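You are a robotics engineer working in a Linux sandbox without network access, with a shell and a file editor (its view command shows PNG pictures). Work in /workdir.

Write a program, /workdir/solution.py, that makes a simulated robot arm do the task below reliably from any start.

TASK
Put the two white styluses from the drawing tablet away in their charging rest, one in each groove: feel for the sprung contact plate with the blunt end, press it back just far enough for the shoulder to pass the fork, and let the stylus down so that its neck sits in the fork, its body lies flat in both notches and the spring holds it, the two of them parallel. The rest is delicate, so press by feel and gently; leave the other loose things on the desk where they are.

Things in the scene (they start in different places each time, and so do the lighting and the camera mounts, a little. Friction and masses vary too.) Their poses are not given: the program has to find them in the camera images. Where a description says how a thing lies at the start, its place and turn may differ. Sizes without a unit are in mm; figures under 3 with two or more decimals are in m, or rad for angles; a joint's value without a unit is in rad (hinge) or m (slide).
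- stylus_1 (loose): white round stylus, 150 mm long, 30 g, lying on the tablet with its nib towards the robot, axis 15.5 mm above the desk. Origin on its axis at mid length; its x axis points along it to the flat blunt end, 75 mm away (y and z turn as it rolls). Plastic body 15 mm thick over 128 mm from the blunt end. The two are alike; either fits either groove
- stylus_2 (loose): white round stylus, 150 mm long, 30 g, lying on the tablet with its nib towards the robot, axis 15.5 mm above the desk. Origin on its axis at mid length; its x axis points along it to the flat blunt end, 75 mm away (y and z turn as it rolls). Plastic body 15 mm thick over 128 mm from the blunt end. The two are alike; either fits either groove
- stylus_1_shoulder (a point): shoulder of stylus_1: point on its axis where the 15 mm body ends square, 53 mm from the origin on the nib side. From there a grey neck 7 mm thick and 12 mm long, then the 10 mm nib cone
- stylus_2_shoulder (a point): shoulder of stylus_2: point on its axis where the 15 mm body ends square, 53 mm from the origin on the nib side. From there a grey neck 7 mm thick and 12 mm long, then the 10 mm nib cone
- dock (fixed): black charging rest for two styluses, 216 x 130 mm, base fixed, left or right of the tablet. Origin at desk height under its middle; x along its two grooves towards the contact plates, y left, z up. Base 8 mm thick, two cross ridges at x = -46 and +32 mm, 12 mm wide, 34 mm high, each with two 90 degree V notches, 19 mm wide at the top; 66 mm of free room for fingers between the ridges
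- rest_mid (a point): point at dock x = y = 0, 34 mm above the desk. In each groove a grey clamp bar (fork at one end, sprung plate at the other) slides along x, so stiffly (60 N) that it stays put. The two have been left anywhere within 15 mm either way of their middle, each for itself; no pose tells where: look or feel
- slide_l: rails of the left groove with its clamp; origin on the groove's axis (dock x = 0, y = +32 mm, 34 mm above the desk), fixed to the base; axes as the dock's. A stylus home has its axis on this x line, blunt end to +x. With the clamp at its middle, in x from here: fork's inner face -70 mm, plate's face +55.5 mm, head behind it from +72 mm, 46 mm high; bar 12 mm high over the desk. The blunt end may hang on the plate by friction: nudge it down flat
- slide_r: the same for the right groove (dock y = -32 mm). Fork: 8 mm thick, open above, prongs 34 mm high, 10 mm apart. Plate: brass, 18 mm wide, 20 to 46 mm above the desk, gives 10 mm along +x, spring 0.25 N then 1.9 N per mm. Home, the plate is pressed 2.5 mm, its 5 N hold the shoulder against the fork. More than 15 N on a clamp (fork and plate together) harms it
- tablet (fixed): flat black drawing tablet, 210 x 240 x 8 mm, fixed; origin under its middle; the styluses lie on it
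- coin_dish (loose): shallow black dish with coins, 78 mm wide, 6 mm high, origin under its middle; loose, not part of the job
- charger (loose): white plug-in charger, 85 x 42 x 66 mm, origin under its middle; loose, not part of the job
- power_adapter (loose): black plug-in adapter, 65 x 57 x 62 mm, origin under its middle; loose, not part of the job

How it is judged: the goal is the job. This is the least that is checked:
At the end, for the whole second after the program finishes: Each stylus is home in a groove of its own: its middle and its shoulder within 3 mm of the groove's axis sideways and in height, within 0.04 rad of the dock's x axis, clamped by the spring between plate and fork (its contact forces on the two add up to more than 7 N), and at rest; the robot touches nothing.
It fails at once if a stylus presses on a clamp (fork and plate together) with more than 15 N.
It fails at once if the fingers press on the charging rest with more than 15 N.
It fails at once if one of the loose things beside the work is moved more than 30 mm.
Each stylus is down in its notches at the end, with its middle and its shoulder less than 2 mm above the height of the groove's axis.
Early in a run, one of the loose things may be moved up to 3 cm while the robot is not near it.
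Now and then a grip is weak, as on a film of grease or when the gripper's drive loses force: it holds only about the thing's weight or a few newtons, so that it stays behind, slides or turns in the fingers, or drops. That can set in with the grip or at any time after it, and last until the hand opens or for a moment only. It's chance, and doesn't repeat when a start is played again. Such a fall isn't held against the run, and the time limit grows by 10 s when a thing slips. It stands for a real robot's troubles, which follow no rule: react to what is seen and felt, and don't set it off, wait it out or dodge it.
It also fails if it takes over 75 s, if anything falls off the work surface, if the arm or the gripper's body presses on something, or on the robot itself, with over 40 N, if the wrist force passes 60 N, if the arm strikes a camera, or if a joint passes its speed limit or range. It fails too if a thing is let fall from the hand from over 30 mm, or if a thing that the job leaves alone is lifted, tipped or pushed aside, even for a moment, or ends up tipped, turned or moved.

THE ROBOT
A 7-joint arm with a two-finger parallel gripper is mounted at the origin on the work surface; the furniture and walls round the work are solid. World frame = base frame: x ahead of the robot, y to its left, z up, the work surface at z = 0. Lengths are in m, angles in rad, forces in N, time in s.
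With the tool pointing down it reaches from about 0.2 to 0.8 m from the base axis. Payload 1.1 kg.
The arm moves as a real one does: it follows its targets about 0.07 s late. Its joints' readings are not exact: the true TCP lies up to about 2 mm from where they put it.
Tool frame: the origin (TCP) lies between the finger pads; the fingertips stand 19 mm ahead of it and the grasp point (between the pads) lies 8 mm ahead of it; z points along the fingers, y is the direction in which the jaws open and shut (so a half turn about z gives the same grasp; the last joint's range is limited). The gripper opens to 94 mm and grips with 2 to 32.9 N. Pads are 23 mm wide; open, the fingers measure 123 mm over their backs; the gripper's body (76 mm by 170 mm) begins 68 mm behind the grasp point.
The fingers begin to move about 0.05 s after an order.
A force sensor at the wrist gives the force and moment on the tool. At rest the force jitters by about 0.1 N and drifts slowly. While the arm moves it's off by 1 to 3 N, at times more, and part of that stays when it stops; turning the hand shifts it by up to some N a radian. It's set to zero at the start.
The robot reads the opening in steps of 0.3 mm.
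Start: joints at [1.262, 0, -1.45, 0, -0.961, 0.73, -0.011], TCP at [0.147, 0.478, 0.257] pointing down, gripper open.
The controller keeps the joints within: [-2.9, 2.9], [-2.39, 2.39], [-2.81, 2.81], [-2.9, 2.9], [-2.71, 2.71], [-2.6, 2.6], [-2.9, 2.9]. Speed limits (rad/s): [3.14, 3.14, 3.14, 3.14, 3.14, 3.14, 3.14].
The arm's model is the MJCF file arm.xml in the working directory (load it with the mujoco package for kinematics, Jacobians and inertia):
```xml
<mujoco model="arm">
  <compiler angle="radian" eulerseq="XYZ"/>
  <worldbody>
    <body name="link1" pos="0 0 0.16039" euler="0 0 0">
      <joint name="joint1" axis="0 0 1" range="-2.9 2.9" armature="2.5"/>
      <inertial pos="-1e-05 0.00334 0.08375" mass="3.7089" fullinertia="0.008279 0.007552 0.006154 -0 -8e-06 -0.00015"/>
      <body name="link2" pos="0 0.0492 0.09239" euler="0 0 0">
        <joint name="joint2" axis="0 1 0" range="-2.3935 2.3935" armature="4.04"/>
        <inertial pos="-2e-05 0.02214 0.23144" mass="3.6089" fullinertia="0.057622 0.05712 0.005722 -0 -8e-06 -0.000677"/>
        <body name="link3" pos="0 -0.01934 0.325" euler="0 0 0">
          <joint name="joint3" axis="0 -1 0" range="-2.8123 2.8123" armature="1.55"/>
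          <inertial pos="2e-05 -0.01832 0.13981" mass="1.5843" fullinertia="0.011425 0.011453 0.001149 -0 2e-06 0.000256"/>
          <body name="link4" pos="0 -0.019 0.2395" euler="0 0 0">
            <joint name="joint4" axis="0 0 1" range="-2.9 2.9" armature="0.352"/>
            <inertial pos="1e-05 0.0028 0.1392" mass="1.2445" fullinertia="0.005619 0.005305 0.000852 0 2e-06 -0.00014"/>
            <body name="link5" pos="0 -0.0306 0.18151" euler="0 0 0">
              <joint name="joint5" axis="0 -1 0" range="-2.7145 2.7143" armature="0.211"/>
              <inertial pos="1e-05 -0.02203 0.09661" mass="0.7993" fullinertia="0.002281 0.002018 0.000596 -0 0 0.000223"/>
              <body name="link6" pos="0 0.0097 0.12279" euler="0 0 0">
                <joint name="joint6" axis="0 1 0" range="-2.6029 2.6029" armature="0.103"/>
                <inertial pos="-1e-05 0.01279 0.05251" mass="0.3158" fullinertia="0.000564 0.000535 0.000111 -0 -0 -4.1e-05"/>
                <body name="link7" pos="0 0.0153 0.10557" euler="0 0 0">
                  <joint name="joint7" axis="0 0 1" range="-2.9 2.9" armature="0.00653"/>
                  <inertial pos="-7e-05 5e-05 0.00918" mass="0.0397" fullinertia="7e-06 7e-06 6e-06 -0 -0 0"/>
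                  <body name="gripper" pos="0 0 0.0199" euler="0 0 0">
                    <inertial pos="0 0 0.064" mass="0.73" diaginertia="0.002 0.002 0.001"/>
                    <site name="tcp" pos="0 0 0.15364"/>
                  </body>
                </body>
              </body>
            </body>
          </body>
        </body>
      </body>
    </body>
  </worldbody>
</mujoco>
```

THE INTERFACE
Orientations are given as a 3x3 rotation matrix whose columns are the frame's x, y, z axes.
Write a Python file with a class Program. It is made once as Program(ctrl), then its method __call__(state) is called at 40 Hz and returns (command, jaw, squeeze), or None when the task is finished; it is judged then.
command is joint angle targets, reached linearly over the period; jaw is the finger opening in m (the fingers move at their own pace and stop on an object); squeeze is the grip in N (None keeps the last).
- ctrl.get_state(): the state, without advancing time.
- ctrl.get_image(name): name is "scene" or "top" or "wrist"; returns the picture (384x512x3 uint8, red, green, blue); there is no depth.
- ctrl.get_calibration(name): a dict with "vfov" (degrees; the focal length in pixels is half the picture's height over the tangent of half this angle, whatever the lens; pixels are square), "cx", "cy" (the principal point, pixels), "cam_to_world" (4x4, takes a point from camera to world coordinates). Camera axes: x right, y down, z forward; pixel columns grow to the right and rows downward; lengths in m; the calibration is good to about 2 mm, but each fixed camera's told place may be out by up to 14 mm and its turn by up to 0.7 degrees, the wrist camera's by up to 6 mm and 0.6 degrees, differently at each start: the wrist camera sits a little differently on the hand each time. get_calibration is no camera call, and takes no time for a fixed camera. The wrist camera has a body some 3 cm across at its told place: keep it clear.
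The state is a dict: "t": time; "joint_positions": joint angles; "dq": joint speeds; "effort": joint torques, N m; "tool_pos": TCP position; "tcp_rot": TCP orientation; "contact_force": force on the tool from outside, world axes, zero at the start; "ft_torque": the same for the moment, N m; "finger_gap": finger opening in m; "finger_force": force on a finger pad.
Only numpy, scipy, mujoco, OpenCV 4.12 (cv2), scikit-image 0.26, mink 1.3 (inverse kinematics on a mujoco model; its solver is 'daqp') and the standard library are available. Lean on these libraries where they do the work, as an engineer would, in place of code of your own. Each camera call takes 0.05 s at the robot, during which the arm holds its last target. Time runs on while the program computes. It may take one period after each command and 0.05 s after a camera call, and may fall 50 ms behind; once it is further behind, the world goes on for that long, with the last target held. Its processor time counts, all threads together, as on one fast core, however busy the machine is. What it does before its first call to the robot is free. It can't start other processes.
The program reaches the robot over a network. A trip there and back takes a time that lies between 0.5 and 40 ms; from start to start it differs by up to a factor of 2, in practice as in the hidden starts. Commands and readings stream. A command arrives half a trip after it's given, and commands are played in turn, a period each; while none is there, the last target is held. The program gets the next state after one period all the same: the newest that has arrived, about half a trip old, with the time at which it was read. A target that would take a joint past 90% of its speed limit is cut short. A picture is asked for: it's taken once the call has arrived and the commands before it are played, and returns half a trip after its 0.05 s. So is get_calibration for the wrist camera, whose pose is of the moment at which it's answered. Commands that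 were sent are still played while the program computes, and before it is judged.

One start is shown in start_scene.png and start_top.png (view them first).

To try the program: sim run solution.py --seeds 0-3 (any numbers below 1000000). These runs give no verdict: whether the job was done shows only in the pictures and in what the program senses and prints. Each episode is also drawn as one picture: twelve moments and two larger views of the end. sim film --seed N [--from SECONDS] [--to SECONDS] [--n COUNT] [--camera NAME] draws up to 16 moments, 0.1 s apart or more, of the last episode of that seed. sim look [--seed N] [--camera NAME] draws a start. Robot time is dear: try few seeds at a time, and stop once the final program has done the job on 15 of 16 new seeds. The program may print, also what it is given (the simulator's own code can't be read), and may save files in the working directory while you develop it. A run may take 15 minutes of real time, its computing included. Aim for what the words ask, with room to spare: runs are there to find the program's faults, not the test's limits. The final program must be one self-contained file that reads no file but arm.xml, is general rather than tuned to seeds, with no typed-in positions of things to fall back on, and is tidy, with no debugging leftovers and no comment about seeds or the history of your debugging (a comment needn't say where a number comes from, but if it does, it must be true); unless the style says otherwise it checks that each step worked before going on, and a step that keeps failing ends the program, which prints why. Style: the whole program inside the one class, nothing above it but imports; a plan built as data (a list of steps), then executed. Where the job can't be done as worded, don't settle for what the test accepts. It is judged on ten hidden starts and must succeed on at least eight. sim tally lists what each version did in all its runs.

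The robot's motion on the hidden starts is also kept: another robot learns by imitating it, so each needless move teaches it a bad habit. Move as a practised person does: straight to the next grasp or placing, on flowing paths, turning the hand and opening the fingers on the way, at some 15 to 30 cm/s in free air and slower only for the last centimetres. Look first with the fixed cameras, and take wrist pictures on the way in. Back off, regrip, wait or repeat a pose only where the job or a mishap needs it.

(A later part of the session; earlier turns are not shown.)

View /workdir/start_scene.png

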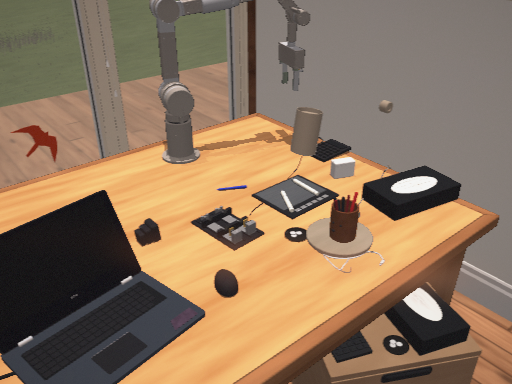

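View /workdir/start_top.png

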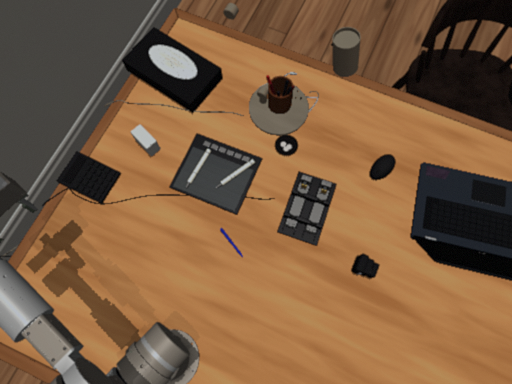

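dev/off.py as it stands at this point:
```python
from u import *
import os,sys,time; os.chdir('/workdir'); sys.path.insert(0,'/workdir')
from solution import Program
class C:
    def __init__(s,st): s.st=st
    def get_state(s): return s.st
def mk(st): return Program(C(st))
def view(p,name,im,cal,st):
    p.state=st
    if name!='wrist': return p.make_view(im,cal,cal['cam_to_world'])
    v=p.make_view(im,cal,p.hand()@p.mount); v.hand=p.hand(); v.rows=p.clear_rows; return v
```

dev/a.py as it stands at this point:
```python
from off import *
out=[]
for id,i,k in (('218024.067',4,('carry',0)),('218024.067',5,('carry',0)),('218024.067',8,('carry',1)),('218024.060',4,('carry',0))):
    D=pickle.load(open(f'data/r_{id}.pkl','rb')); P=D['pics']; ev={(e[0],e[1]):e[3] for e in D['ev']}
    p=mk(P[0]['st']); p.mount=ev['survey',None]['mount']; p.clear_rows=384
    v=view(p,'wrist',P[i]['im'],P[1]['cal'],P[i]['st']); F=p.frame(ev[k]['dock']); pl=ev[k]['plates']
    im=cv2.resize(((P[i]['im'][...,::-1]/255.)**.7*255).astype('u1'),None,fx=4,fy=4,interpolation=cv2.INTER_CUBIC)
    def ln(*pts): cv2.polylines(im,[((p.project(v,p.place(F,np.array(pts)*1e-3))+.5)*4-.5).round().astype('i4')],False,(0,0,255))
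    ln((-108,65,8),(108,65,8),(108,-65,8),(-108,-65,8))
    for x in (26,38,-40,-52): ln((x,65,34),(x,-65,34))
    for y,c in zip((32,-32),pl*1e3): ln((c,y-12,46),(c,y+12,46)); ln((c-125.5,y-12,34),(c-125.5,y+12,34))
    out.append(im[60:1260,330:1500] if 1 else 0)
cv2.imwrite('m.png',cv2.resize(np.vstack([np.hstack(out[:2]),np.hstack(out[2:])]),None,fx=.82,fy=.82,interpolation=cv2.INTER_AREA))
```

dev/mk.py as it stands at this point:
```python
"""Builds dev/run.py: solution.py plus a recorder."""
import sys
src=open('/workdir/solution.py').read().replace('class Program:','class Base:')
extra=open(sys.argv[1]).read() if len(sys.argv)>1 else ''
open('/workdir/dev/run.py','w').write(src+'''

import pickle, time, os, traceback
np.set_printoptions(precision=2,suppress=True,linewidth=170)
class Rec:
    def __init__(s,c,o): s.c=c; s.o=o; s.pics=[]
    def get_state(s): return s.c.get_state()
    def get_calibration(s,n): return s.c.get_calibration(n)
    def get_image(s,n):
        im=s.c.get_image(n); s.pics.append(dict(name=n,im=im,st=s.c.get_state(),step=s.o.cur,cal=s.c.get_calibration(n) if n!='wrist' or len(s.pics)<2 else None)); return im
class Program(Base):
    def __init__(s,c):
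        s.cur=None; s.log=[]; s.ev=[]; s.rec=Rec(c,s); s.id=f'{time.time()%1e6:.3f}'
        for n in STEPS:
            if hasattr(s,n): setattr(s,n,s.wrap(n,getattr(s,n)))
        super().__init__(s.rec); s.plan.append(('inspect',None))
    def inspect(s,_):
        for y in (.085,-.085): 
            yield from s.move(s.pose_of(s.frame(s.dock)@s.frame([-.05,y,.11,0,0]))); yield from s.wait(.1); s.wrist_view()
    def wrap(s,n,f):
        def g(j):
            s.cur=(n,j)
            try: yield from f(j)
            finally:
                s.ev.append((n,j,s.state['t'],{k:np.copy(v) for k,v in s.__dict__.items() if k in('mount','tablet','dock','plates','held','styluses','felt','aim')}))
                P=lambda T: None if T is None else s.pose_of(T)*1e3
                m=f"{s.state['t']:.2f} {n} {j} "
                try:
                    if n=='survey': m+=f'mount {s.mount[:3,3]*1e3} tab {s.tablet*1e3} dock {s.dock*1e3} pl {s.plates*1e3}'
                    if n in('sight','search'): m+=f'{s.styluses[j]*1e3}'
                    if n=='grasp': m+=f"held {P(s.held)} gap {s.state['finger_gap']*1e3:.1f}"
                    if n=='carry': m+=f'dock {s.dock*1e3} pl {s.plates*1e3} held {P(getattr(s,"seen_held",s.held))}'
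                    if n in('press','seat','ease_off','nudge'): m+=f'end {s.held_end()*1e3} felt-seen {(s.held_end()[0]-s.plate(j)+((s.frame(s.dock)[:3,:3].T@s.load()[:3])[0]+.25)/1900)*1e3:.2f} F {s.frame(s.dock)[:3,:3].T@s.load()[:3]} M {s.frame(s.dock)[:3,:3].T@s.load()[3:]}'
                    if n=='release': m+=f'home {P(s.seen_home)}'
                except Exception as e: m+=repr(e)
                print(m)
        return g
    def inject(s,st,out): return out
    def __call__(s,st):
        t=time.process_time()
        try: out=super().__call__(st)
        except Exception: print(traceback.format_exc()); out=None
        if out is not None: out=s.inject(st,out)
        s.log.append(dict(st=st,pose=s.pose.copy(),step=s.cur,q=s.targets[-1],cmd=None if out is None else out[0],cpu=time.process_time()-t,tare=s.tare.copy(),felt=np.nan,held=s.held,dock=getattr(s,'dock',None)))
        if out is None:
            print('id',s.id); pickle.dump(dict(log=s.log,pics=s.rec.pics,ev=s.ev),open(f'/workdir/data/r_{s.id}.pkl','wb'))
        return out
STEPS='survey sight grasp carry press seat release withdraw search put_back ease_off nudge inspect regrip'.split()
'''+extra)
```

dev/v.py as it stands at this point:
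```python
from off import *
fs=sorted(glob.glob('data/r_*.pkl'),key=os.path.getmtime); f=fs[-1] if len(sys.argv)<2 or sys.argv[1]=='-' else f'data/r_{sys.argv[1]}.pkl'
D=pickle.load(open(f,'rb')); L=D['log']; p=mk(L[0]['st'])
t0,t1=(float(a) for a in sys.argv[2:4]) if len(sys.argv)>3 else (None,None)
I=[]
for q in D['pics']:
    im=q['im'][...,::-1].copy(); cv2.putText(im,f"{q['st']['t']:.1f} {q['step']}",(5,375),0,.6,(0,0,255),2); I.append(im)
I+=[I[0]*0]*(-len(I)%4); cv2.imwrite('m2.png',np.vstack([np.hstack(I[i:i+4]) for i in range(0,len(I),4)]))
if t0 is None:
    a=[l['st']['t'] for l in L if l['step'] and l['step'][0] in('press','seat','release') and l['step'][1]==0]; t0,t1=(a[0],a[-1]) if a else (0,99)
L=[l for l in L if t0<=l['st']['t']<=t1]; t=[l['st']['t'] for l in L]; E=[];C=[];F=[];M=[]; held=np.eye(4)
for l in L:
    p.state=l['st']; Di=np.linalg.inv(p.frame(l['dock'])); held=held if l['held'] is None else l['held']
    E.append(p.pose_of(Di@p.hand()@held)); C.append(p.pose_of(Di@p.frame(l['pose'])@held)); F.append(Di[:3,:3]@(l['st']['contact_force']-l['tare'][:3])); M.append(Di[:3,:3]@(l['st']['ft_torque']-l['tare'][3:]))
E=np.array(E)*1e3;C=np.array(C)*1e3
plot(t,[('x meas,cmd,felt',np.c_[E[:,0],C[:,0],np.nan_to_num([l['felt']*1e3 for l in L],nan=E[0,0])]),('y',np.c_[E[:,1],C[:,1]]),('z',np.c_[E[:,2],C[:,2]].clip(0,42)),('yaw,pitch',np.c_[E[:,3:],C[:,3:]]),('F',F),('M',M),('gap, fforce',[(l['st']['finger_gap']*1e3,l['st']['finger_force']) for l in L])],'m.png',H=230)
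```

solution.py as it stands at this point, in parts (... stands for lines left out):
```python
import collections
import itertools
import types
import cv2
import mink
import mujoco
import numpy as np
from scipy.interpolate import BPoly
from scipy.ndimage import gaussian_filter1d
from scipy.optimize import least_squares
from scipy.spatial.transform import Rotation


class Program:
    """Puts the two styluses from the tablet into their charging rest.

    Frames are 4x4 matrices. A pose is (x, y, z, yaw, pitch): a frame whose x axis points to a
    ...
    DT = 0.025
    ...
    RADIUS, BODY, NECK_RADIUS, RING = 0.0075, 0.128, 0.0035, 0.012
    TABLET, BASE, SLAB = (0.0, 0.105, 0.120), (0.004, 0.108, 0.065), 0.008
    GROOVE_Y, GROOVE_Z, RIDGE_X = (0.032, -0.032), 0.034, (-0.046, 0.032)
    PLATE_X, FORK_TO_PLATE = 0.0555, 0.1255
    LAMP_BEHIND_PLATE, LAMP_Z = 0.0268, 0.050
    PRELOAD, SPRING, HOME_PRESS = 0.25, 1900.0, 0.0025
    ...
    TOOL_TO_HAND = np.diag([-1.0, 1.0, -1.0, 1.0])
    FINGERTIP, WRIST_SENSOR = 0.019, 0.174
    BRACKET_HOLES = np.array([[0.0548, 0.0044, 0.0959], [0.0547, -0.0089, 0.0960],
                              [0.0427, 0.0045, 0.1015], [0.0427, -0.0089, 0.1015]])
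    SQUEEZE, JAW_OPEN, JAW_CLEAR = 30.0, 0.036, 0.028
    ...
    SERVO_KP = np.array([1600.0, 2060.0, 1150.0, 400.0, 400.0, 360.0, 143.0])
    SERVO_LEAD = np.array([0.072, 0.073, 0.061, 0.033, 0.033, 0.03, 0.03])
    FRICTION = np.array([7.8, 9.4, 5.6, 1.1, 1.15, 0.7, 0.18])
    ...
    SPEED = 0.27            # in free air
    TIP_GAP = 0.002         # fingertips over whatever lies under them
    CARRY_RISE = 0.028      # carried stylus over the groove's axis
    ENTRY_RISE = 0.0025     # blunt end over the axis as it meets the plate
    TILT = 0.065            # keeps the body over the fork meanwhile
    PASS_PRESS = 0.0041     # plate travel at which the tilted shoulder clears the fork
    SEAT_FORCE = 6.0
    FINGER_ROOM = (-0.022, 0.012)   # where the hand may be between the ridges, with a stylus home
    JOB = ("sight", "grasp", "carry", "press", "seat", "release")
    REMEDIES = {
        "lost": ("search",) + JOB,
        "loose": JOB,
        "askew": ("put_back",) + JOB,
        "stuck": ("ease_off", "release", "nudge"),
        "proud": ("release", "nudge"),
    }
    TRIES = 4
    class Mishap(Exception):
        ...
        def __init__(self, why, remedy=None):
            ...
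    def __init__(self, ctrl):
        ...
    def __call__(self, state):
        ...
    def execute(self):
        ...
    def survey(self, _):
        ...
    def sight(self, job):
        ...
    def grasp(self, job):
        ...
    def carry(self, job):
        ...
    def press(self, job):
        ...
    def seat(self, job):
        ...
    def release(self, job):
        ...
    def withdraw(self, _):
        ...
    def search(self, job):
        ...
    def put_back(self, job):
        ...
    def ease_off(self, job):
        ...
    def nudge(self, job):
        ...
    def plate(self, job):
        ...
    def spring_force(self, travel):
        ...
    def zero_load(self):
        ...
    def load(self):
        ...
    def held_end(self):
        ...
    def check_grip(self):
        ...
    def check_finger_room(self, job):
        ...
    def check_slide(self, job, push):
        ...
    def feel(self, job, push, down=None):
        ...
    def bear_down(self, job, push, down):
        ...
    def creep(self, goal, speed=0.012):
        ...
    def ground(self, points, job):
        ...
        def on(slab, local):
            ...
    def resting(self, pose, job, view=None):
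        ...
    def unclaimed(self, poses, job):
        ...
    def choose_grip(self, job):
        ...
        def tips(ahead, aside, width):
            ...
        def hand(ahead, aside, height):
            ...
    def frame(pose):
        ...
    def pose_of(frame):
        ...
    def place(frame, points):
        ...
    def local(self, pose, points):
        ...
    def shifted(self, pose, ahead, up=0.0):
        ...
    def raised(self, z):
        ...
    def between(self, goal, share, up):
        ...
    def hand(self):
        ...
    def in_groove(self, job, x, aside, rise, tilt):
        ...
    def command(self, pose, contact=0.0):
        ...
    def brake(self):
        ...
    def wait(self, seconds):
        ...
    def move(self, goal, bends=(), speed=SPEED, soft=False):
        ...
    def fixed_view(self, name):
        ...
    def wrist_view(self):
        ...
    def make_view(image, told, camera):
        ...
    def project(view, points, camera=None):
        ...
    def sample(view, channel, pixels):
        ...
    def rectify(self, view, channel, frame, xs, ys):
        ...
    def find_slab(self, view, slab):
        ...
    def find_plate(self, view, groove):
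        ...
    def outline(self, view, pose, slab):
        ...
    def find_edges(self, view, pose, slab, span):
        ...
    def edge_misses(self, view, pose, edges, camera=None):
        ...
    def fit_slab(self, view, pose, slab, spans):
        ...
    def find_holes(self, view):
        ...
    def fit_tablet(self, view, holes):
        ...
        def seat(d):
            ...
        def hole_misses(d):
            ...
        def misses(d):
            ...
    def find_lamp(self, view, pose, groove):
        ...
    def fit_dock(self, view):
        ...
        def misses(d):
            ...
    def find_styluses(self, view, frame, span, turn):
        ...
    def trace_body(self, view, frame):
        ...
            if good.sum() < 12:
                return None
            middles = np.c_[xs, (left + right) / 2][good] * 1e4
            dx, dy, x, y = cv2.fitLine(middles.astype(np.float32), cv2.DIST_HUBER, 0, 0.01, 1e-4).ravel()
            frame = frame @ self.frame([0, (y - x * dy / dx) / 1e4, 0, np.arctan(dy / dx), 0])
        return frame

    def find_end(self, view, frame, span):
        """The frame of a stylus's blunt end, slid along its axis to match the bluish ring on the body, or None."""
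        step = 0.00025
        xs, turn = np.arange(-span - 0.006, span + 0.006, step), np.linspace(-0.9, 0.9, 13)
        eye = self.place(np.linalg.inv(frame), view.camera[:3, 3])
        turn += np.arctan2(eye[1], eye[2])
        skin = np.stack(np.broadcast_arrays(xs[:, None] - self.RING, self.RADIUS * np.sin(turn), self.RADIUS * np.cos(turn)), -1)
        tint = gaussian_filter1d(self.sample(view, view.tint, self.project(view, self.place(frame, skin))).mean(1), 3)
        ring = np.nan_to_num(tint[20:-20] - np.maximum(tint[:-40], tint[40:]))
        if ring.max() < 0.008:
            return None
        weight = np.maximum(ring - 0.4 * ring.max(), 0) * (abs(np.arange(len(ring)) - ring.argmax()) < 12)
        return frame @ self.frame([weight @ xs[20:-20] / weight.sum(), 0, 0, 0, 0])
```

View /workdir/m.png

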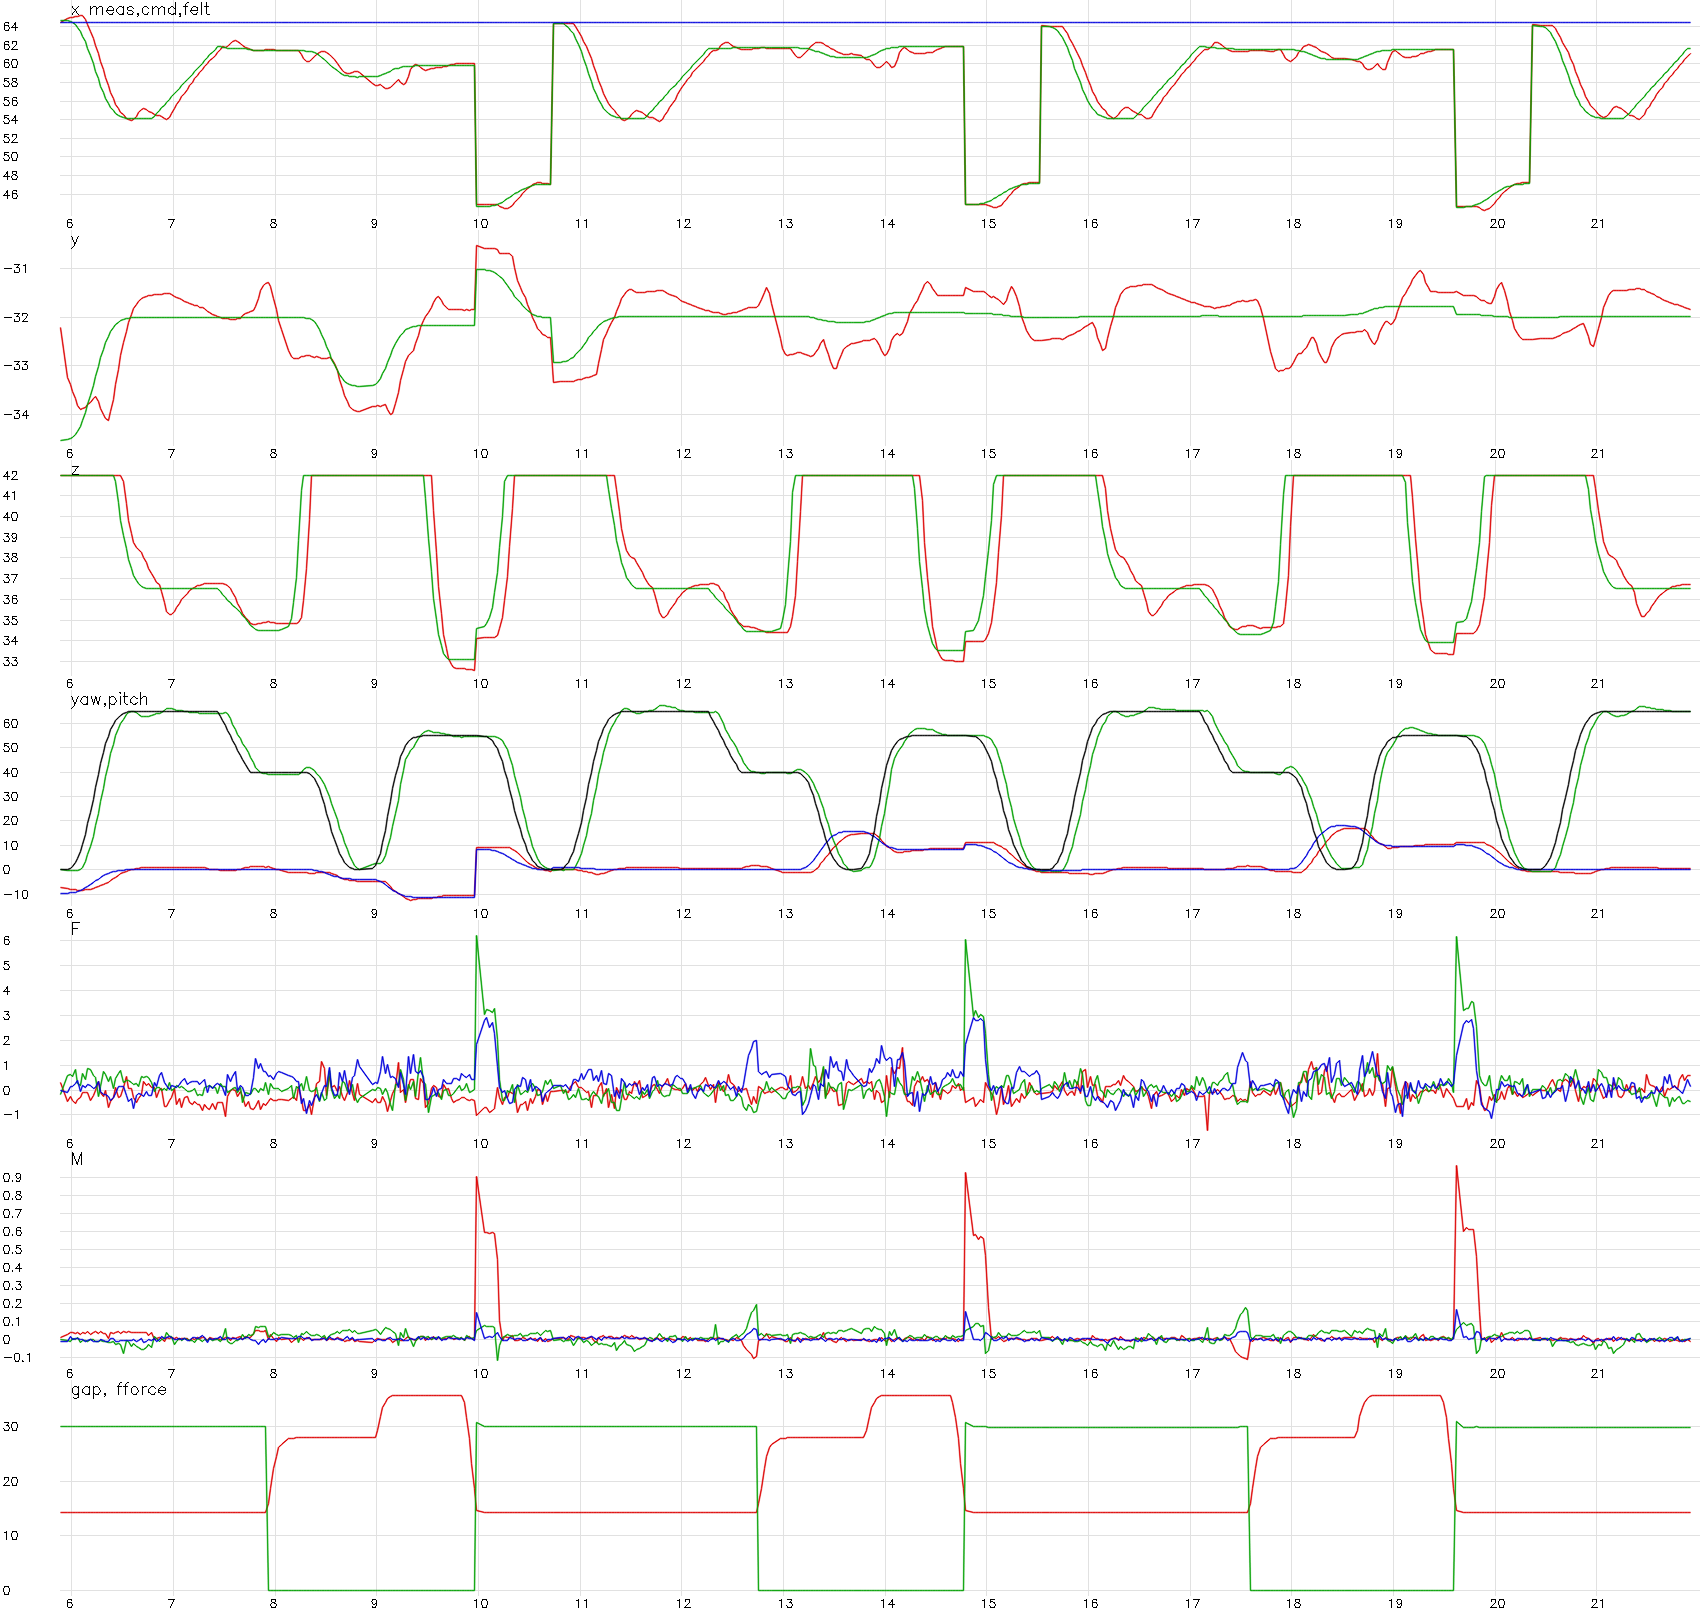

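```bash
cd /workdir; python - <<'E'
s=open('solution.py').read()
a="        ring = np.nan_to_num(tint[20:-20] - np.maximum(tint[:-40], tint[40:]))\n"
assert a in s
s=s.replace(a,'''        behind, ahead = tint[:-40], tint[40:]
        ring = np.nan_to_num(tint[20:-20] - np.maximum(behind, ahead) - 2 * np.maximum(abs(ahead - behind) - 0.03, 0))
        self.dbg = tint, ring
''')
open('solution.py','w').write(s)
m=open('dev/mk.py').read().replace("s.id=f'{time.time()%1e6:.3f}'","s.id=os.urandom(2).hex()")
open('dev/mk.py','w').write(m)
E
cd dev; cat > ring.py <<'E'
from off import *
for f in sorted(glob.glob('data/r_*.pkl'),key=os.path.getmtime):
    D=pickle.load(open(f,'rb')); P=D['pics']; p=mk(P[0]['st']); p.mount=D['ev'][0][3]['mount']; p.clear_rows=200
    for q in P:
        if q['step'][0] in('grasp','carry','release'):
            v=view(p,'wrist',q['im'],P[1]['cal'],q['st']); F=v.hand@p.frame([.064,-.0008,-.0137,0,0]); e=p.find_end(v,F,.025); t,r=p.dbg
            r2=r.copy(); r2[max(r.argmax()-16,0):r.argmax()+16]=0
            print(f[-10:],q['step'],None if e is None else round((np.linalg.inv(v.hand)@e)[0,3]*1e3,1),f'{r.max():.3f} next {r2.max():.3f} at {(r2.argmax()-r.argmax())/4}')
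E
python ring.py
```

```text
80.861.pkl ('grasp', 0) 59.9 0.030 next 0.006 at 24.0
80.861.pkl ('carry', 0) 59.9 0.030 next 0.004 at 18.5
24.060.pkl ('grasp', 0) 61.8 0.033 next 0.004 at 15.0
24.060.pkl ('carry', 0) 61.8 0.014 next 0.009 at 18.75
24.067.pkl ('grasp', 0) 61.6 0.025 next 0.001 at 9.0
24.067.pkl ('carry', 0) 61.6 0.034 next 0.001 at 23.75
24.067.pkl ('release', 0) 57.5 0.024 next 0.019 at 22.0
24.067.pkl ('grasp', 1) 63.0 0.020 next 0.008 at 15.25
24.067.pkl ('carry', 1) 63.0 0.024 next 0.017 at 21.25
24.675.pkl ('grasp', 0) 63.0 0.032 next 0.003 at 15.0
24.675.pkl ('carry', 0) 78.6 0.017 next 0.013 at -15.75
24.675.pkl ('release', 0) 80.8 0.020 next 0.014 at -17.25
24.675.pkl ('grasp', 0) 82.1 0.019 next 0.011 at -17.5
24.675.pkl ('carry', 0) 80.6 0.017 next 0.015 at -16.25
24.675.pkl ('release', 0) 82.6 0.014 next 0.012 at -17.75
24.675.pkl ('grasp', 0) 82.3 0.014 next 0.012 at -17.75
24.675.pkl ('carry', 0) 80.6 0.019 next 0.014 at -16.5
24.675.pkl ('release', 0) 64.8 0.013 next 0.013 at 18.0
24.675.pkl ('grasp', 0) 64.4 0.011 next 0.011 at 18.25
24.675.pkl ('carry', 0) 80.6 0.018 next 0.014 at -16.5
```

```bash
cd /workdir/dev; cat > a.py <<'E'
from off import *
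T=[];rows=[]
for f in sorted(glob.glob('data/r_*.pkl'),key=os.path.getmtime):
    D=pickle.load(open(f,'rb')); P=D['pics']; p=mk(P[0]['st']); p.mount=D['ev'][0][3]['mount']; p.clear_rows=205
    for q in [q for q in P if q['step'][0] in('grasp','carry','release')][:6]:
        v=view(p,'wrist',q['im'],P[1]['cal'],q['st']); F=v.hand@p.frame([.0,-.0008,-.008,0,0])
        xs=np.arange(.1,.025,-.00015);ys=np.arange(.011,-.011,-.00015)
        c=np.nan_to_num(np.dstack([p.rectify(v,q['im'][...,k].astype('f4'),F,xs,ys) for k in (2,1,0)]))
        t=np.nan_to_num(p.rectify(v,v.tint,F,xs,ys)); 
        T.append(np.vstack([c,np.dstack([(128+t*1200).clip(0,255)]*3)]).astype('u1'))
cv2.imwrite('m.png',np.hstack(T))
E
python a.py
```

View /workdir/m.png

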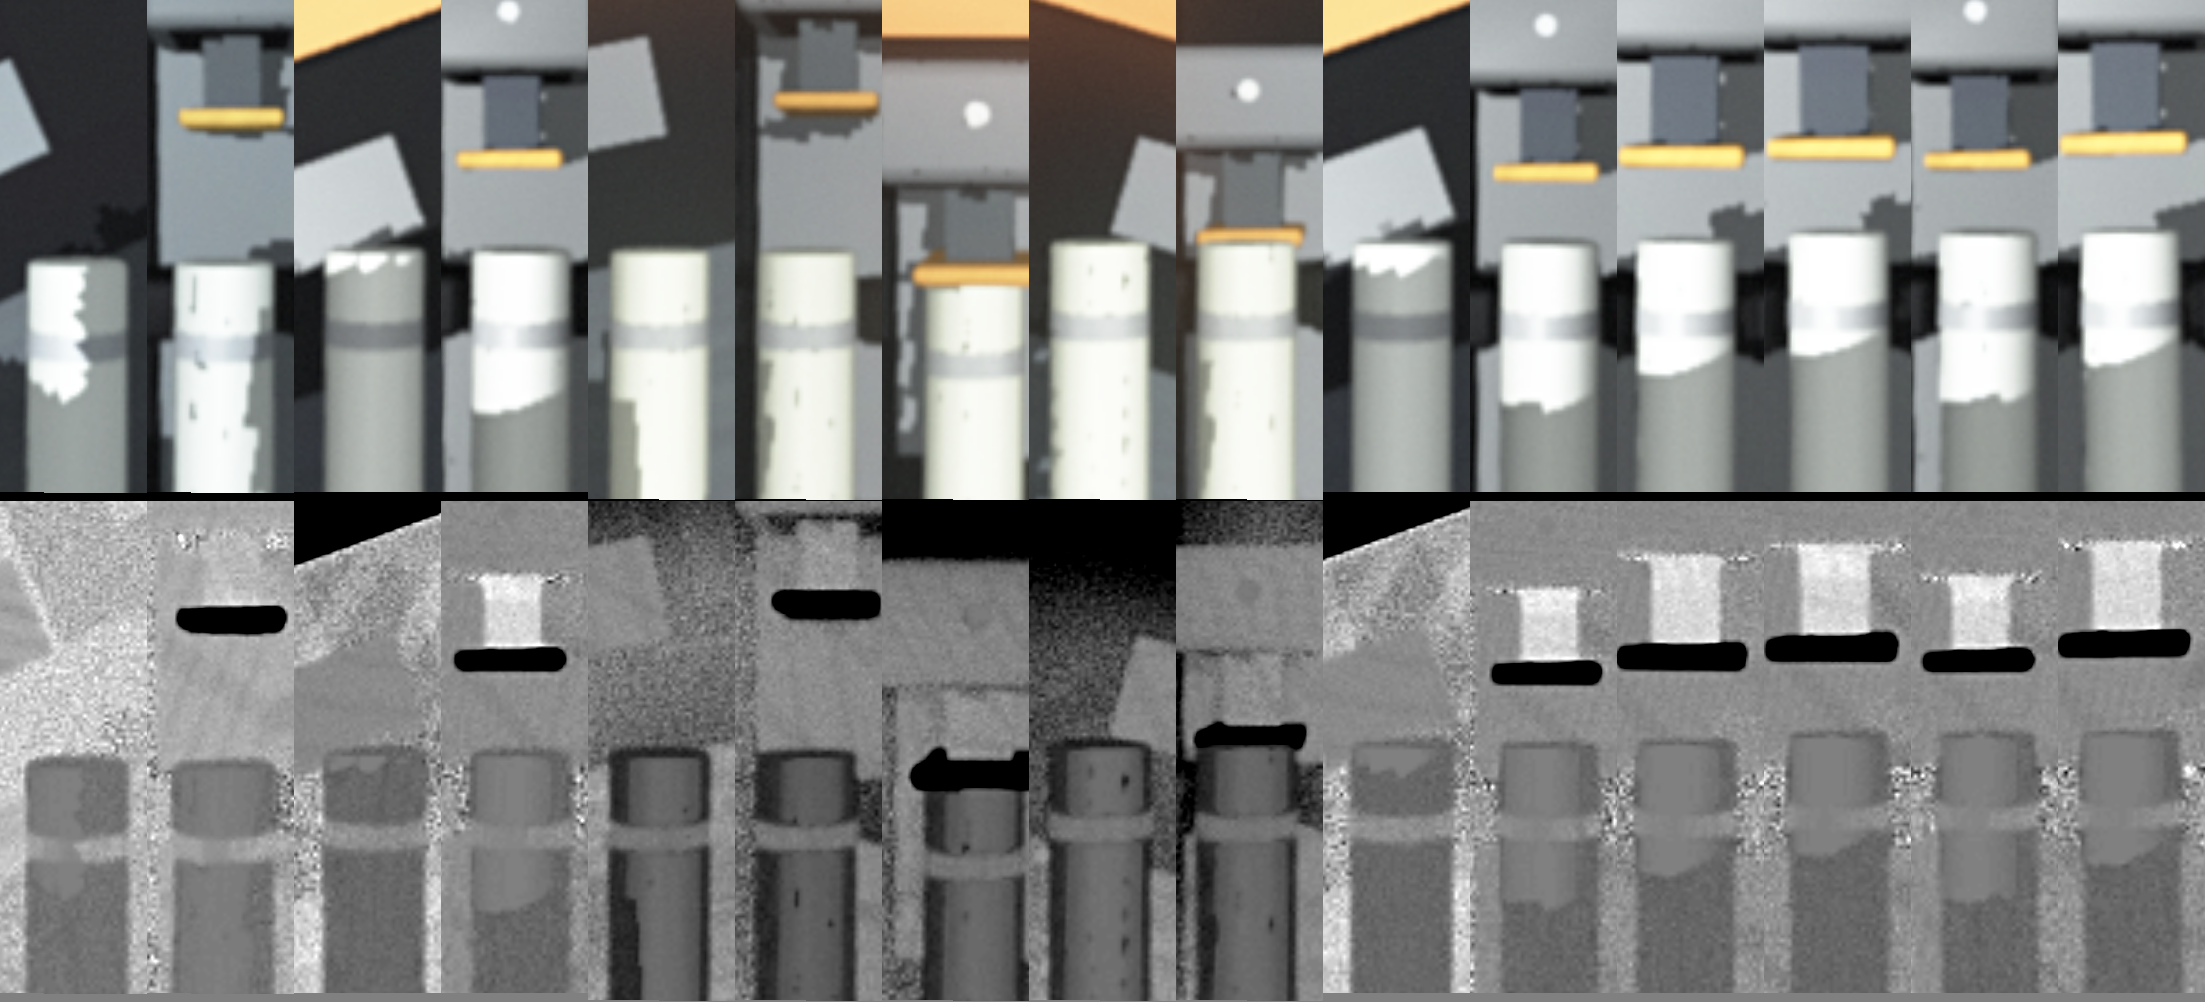

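```bash
cd /workdir; python - <<'E'
s=open('solution.py').read()
i=s.index("    def find_end")
s=s[:i]+'''    def find_end(self, view, frame, span):
        """The frame of a stylus's blunt end, slid along its axis to match the ring on the body, or None.

        The ring is the first band, counted from the body, that is bluer and darker than its surroundings.
        """
        xs = np.arange(-span - 0.004, span + 0.004, 0.00025)
        eye = self.place(np.linalg.inv(frame), view.camera[:3, 3])
        turn = np.arctan2(eye[1], eye[2]) + np.linspace(-0.95, 0.95, 21)
        skin = np.stack(np.broadcast_arrays(xs[:, None] - self.RING, self.RADIUS * np.sin(turn), self.RADIUS * np.cos(turn)), -1)
        pixels = self.project(view, self.place(frame, skin))
        tint = gaussian_filter1d(self.sample(view, view.tint, pixels).mean(1), 2.5)
        light = gaussian_filter1d(np.log(self.sample(view, view.green, pixels) + 1).mean(1), 2.5)
        behind, at, ahead = slice(None, -32), slice(16, -16), slice(32, None)
        bluer = tint[at] - np.maximum(tint[behind], tint[ahead])
        darker = np.minimum(light[behind], light[ahead]) - light[at]
        ring = np.nan_to_num(np.clip(bluer, 0, 0.03) + np.clip(0.15 * darker, 0, np.maximum(2 * bluer, 0)))
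        ring *= (light[at] < np.maximum(light[behind], light[ahead]) - 0.02) & (abs(tint[ahead] - tint[behind]) < 0.1)
        peaks, _ = find_peaks(ring, height=max(0.01, 0.3 * ring.max()), distance=20)
        self.dbg = peaks, ring
        if not len(peaks):
            return None
        weight = np.maximum(ring - 0.4 * ring[peaks[0]], 0) * (abs(np.arange(len(ring)) - peaks[0]) < 12)
        return frame @ self.frame([weight @ xs[at] / weight.sum(), 0, 0, 0, 0])
'''
s=s.replace("from scipy.spatial","from scipy.signal import find_peaks\nfrom scipy.spatial")
open('solution.py','w').write(s)
E
cd dev; cat > ring.py <<'E'
from off import *
for f in sorted(glob.glob('data/r_*.pkl'),key=os.path.getmtime)[-int(sys.argv[1]):]:
    D=pickle.load(open(f,'rb')); P=D['pics']; p=mk(P[0]['st']); p.mount=D['ev'][0][3]['mount']; p.clear_rows=200; o=[]
    for q in P:
        if q['step'][0] in('grasp','carry','release'):
            v=view(p,'wrist',q['im'],P[1]['cal'],q['st']); F=v.hand@p.frame([.064,-.0008,-.0137,0,0]); e=p.find_end(v,F,.025); t,r=p.dbg
            o.append(f"{q['step'][0][0]}:None" if e is None else f"{q['step'][0][0]}:{(np.linalg.inv(v.hand)@e)[0,3]*1e3:.1f}({r[t[0]]*1e3:.0f}/{r[:max(t[0]-16,1)].max()*1e3:.0f}/{r[t[0]+16:].max(initial=0)*1e3:.0f})")
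    print(f[-10:],*o)
E
python ring.py 9; cd ..; python dev/mk.py;  sim run dev/run.py --seeds 1-2; cd dev; python v.py
```

View /workdir/m.png

```text
80.861.pkl g:60.0(55/0/4) c:59.8(52/0/3)
24.060.pkl g:61.8(76/0/16) c:61.7(39/0/0)
24.067.pkl g:61.6(51/0/0) c:61.7(59/0/0) r:57.5(43/0/1) g:63.0(43/0/9) c:63.0(50/0/1)
24.675.pkl g:63.0(76/0/13) c:63.0(38/0/11) r:63.7(37/0/4) g:65.0(20/0/2) c:64.5(41/0/1) r:65.1(32/0/2) g:64.7(16/0/3) c:64.3(41/0/3) r:65.1(34/0/3) g:64.5(12/1/4) c:64.4(40/0/2)
seed 1: ran (23.07 s, 0.33 s of it while the program computed)
  peaks (forces smoothed over 0.04 s; joint_speed as a share of its limit): {'wrist_N': 9.68, 'joint_speed': 0.22}
  printed:
    2.73 survey None mount [ 74.36 -12.12 138.33] tab [541.25 170.8    1.   151.87   0.  ] dock [ 569.39 -147.45    1.    171.49    0.  ] pl [41.5 69.5]
    2.73 sight 0 [543.54 105.9   16.5  -44.42   0.  ]
    4.26 grasp 0 held [ 67.43  -0.11 -13.7    2.5   -0.  ] gap 14.2
    5.93 carry 0 dock [ 568.51 -150.05    0.92  177.69    0.  ] pl [42.69 69.3 ] held [ 67.42  -0.11 -13.7    2.5   -0.  ]
    7.68 press 0 end [ 72.71 -31.7   35.58  -0.25  69.94] felt-seen -0.52 F [-7.73 -0.98  0.68] M [-0.16  1.35 -0.05]
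    9.63 seat 0 end [ 72.45 -32.13  34.97   0.07  -4.33] felt-seen 0.66 F [-5.    1.41  7.19] M [ 0.2   1.01 -0.02]
    9.88 release 0 home [-0.89  0.    0.    0.   -0.  ]
    11.98 sight 1 [540.64 235.83  16.5  439.62   0.  ]
    13.08 grasp 1 held [ 58.34  -0.04 -13.51   5.1   -0.  ] gap 14.2
    15.03 carry 1 dock [ 568.65 -149.7     0.93  176.73    0.  ] pl [42.66 69.35] held [ 58.32  -0.04 -13.51   5.1   -0.  ]
    16.81 press 1 end [46.19 32.34 35.57 -0.15 70.12] felt-seen -0.45 F [-7.81 -0.63  1.02] M [-0.11  1.39 -0.01]
    18.71 seat 1 end [45.73 31.81 34.78 -0.04 -3.77] felt-seen 0.25 F [-5.61  1.21  8.07] M [0.27 1.1  0.01]
    18.96 release 1 home [-1.02  0.    0.    0.   -0.  ]
    19.68 withdraw None 
    21.77 inspect None 
    id 49c6
seed 2: ran (50.18 s, 0.7 s of it while the program computed)
  peaks (forces smoothed over 0.04 s; joint_speed as a share of its limit): {'wrist_N': 22.63, 'joint_speed': 0.28}
  printed:
    3.02 survey None mount [ 76.05  -8.27 139.17] tab [ 533.42  143.63    0.62 -159.47    0.  ] dock [ 560.34 -147.32    0.62 -270.28    0.  ] pl [61.5 58.5]
    3.02 sight 0 [ 538.8    93.18   16.12 -498.79    0.  ]
    4.52 grasp 0 held [ 63.06  -1.36 -13.72  -4.58  -0.  ] gap 14.2
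    6.12 carry 0 dock [ 561.05 -145.53    0.22 -260.66    0.  ] pl [60.01 57.06] held [ 63.01  -1.36 -13.72  -4.58  -0.  ]
    7.84 press 0 end [ 60.   -32.23  35.4   -0.33  70.4 ] felt-seen -1.02 F [-7.77  1.15  0.04] M [0.24 1.32 0.07]
    9.64 seat 0 end [ 60.58 -32.    35.97  -0.11  -6.73] felt-seen 0.58 F [-5.84  0.86  9.02] M [ 0.18  1.18 -0.05]
    'seat' failed: the notches were not felt where they are
    9.97 ease_off 0 end [ 58.85 -31.5   35.53  -0.36  -6.56] felt-seen 1.85 F [-0.15  1.55  4.6 ] M [ 0.36  0.06 -0.09]
    10.22 release 0 home [-0.85 -0.    0.    0.   -0.  ]
    14.04 nudge 0 end [ -5.85 -31.68  42.53  -0.75  -0.28] felt-seen -62.82 F [-0.09 -0.08 -0.15] M [-0.01 -0.01  0.01]
    'nudge' failed: the stylus does not go down flat
    14.79 sight 0 [ 548.5  -173.53   34.96 -269.09    5.  ]
    15.89 grasp 0 held [ 64.2   -0.26 -13.1   17.52  -0.  ] gap 14.2
    16.24 carry 0 dock [ 561.05 -145.53    0.22 -260.66    0.  ] pl [60.01 57.06] held [ 64.2   -0.26 -13.1   17.52  -0.  ]
    'carry' failed: the stylus slipped out of the fingers
    17.02 sight 0 [ 548.12 -173.64   37.29 -268.99   54.94]
    18.12 grasp 0 held [ 64.42  -0.8  -13.41   5.4   -0.  ] gap 13.9
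    18.93 carry 0 dock [ 560.99 -144.76    0.45 -261.4     0.  ] pl [59.99 57.09] held [ 64.06  -0.8  -13.41   5.4   -0.  ]
    20.68 press 0 end [ 60.28 -31.98  35.03  -0.06  71.25] felt-seen -0.70 F [-7.65 -0.01 -1.06] M [-0.05  1.39 -0.03]
    22.05 seat 0 end [ 60.9  -31.94  37.85  -0.21  -5.46] felt-seen -0.24 F [-7.97  1.22  7.14] M [ 0.24  1.82 -0.04]
    'seat' failed: the notches were not felt where they are
    22.40 ease_off 0 end [ 58.96 -31.7   37.95   0.61  -7.51] felt-seen 1.87 F [-0.26  0.27  3.07] M [ 0.08  0.36 -0.08]
    22.65 release 0 home [-1.  0.  0. -0. -0.]
    26.35 nudge 0 end [ -6.23 -32.61  40.9   -0.19   1.4 ] felt-seen -63.32 F [-0.26 -0.2  -0.18] M [ 0.   -0.01 -0.  ]
    'nudge' failed: the stylus does not go down flat
    27.10 sight 0 [ 548.06 -173.68   35.19 -275.17    5.  ]
    28.25 grasp 0 held [ 64.66  -0.4  -13.06  17.28  -0.  ] gap 14.2
    29.05 carry 0 dock [ 560.85 -144.72    0.34 -261.65    0.  ] pl [60.   57.14] held [ 64.65  -0.4  -13.06  17.28   0.  ]
    30.82 press 0 end [ 60.47 -32.04  35.36  -0.43  70.71] felt-seen -0.57 F [-7.66  1.18  0.74] M [0.19 1.37 0.06]
    32.85 seat 0 end [ 60.33 -32.03  35.44  -0.    -6.78] felt-seen 0.92 F [-4.57 -1.7   6.43] M [-0.34  0.96  0.05]
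    33.10 release 0 home [-1.26 -0.    0.   -0.   -0.  ]
    'release' failed: the spring does not hold the stylus
    33.90 sight 0 [ 550.26 -171.09   38.84 -361.41   44.97]
    35.01 grasp 0 held [ 62.99   4.63 -13.59 103.68  -0.  ] gap 13.9
    35.78 carry 0 dock [ 560.75 -144.49    0.4  -261.56    0.  ] pl [59.97 57.16] held [ 60.13   4.33 -13.59 103.68  -0.  ]
    36.23 press 0 end [ 54.35 -29.52  48.43   5.15  35.53] felt-seen -6.06 F [-6.41 -0.83  8.21] M [-0.18  1.37  0.12]
    'press' failed: the stylus touched down early
    36.73 ease_off 0 end [ 54.15 -29.59  48.76   4.72  25.57] felt-seen -2.82 F [ 0.12  0.41 14.54] M [0.14 0.07 0.14]
    36.98 release 0 home [-5.15  0.    0.   -0.   -0.  ]
    'release' failed: the spring does not hold the stylus
    37.73 sight 0 [ 545.66 -174.12   37.75 -292.39   64.91]
    38.88 grasp 0 held [ 60.01  -0.04 -12.89  27.52   0.  ] gap 14.2
    39.66 carry 0 dock [ 560.91 -144.3     0.17 -260.95    0.  ] pl [59.96 57.12] held [ 60.26  -0.04 -12.89  27.52   0.  ]
    41.18 press 0 end [ 61.41 -32.14  36.65   0.69  64.71] felt-seen 4.24 F [-0.32 -1.28 -0.52] M [-0.26  0.03  0.11]
    'press' failed: the stylus slides in the fingers
    41.41 ease_off 0 end [ 63.   -32.06  36.01   0.58  49.79] felt-seen 5.88 F [-0.25 -2.    3.79] M [-0.35  0.13  0.13]
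    41.66 release 0 home [ 3.34  0.    0.   -0.   -0.  ]
    'release' failed: the spring does not hold the stylus
    42.46 sight 0 [ 558.35 -174.25   48.12 -362.59 -114.5 ]
    43.62 grasp 0 held [ 63.44   5.92 -13.14 129.38  -0.  ] gap 14.5
    44.42 carry 0 dock [ 560.73 -144.91    0.56 -262.45    0.  ] pl [59.99 57.17] held [ 62.99   5.86 -13.14 129.38  -0.  ]
    46.44 press 0 end [ 59.19 -31.06  35.99   0.52  70.53] felt-seen -2.11 F [-8.11  0.48  1.68] M [0.13 1.56 0.14]
    48.32 seat 0 end [ 59.65 -31.77  40.19   0.47  -5.44] felt-seen -0.14 F [-5.22 -0.91  7.07] M [-0.17  1.17  0.3 ]
    'seat' failed: the notches were not felt where they are
    48.52 ease_off 0 end [ 59.39 -31.79  40.28   0.49  -6.19] felt-seen 2.24 F [-0.22 -2.35  3.08] M [-0.41  0.23  0.3 ]
    48.77 release 0 home None
    Stopping: 'release' failed for good: the spring does not hold the stylus
    id 790f
seed 1 drawn, picture: /workdir/pics/film_10_1.png
seed 2 drawn, picture: /workdir/pics/film_10_2.png
2 run
```

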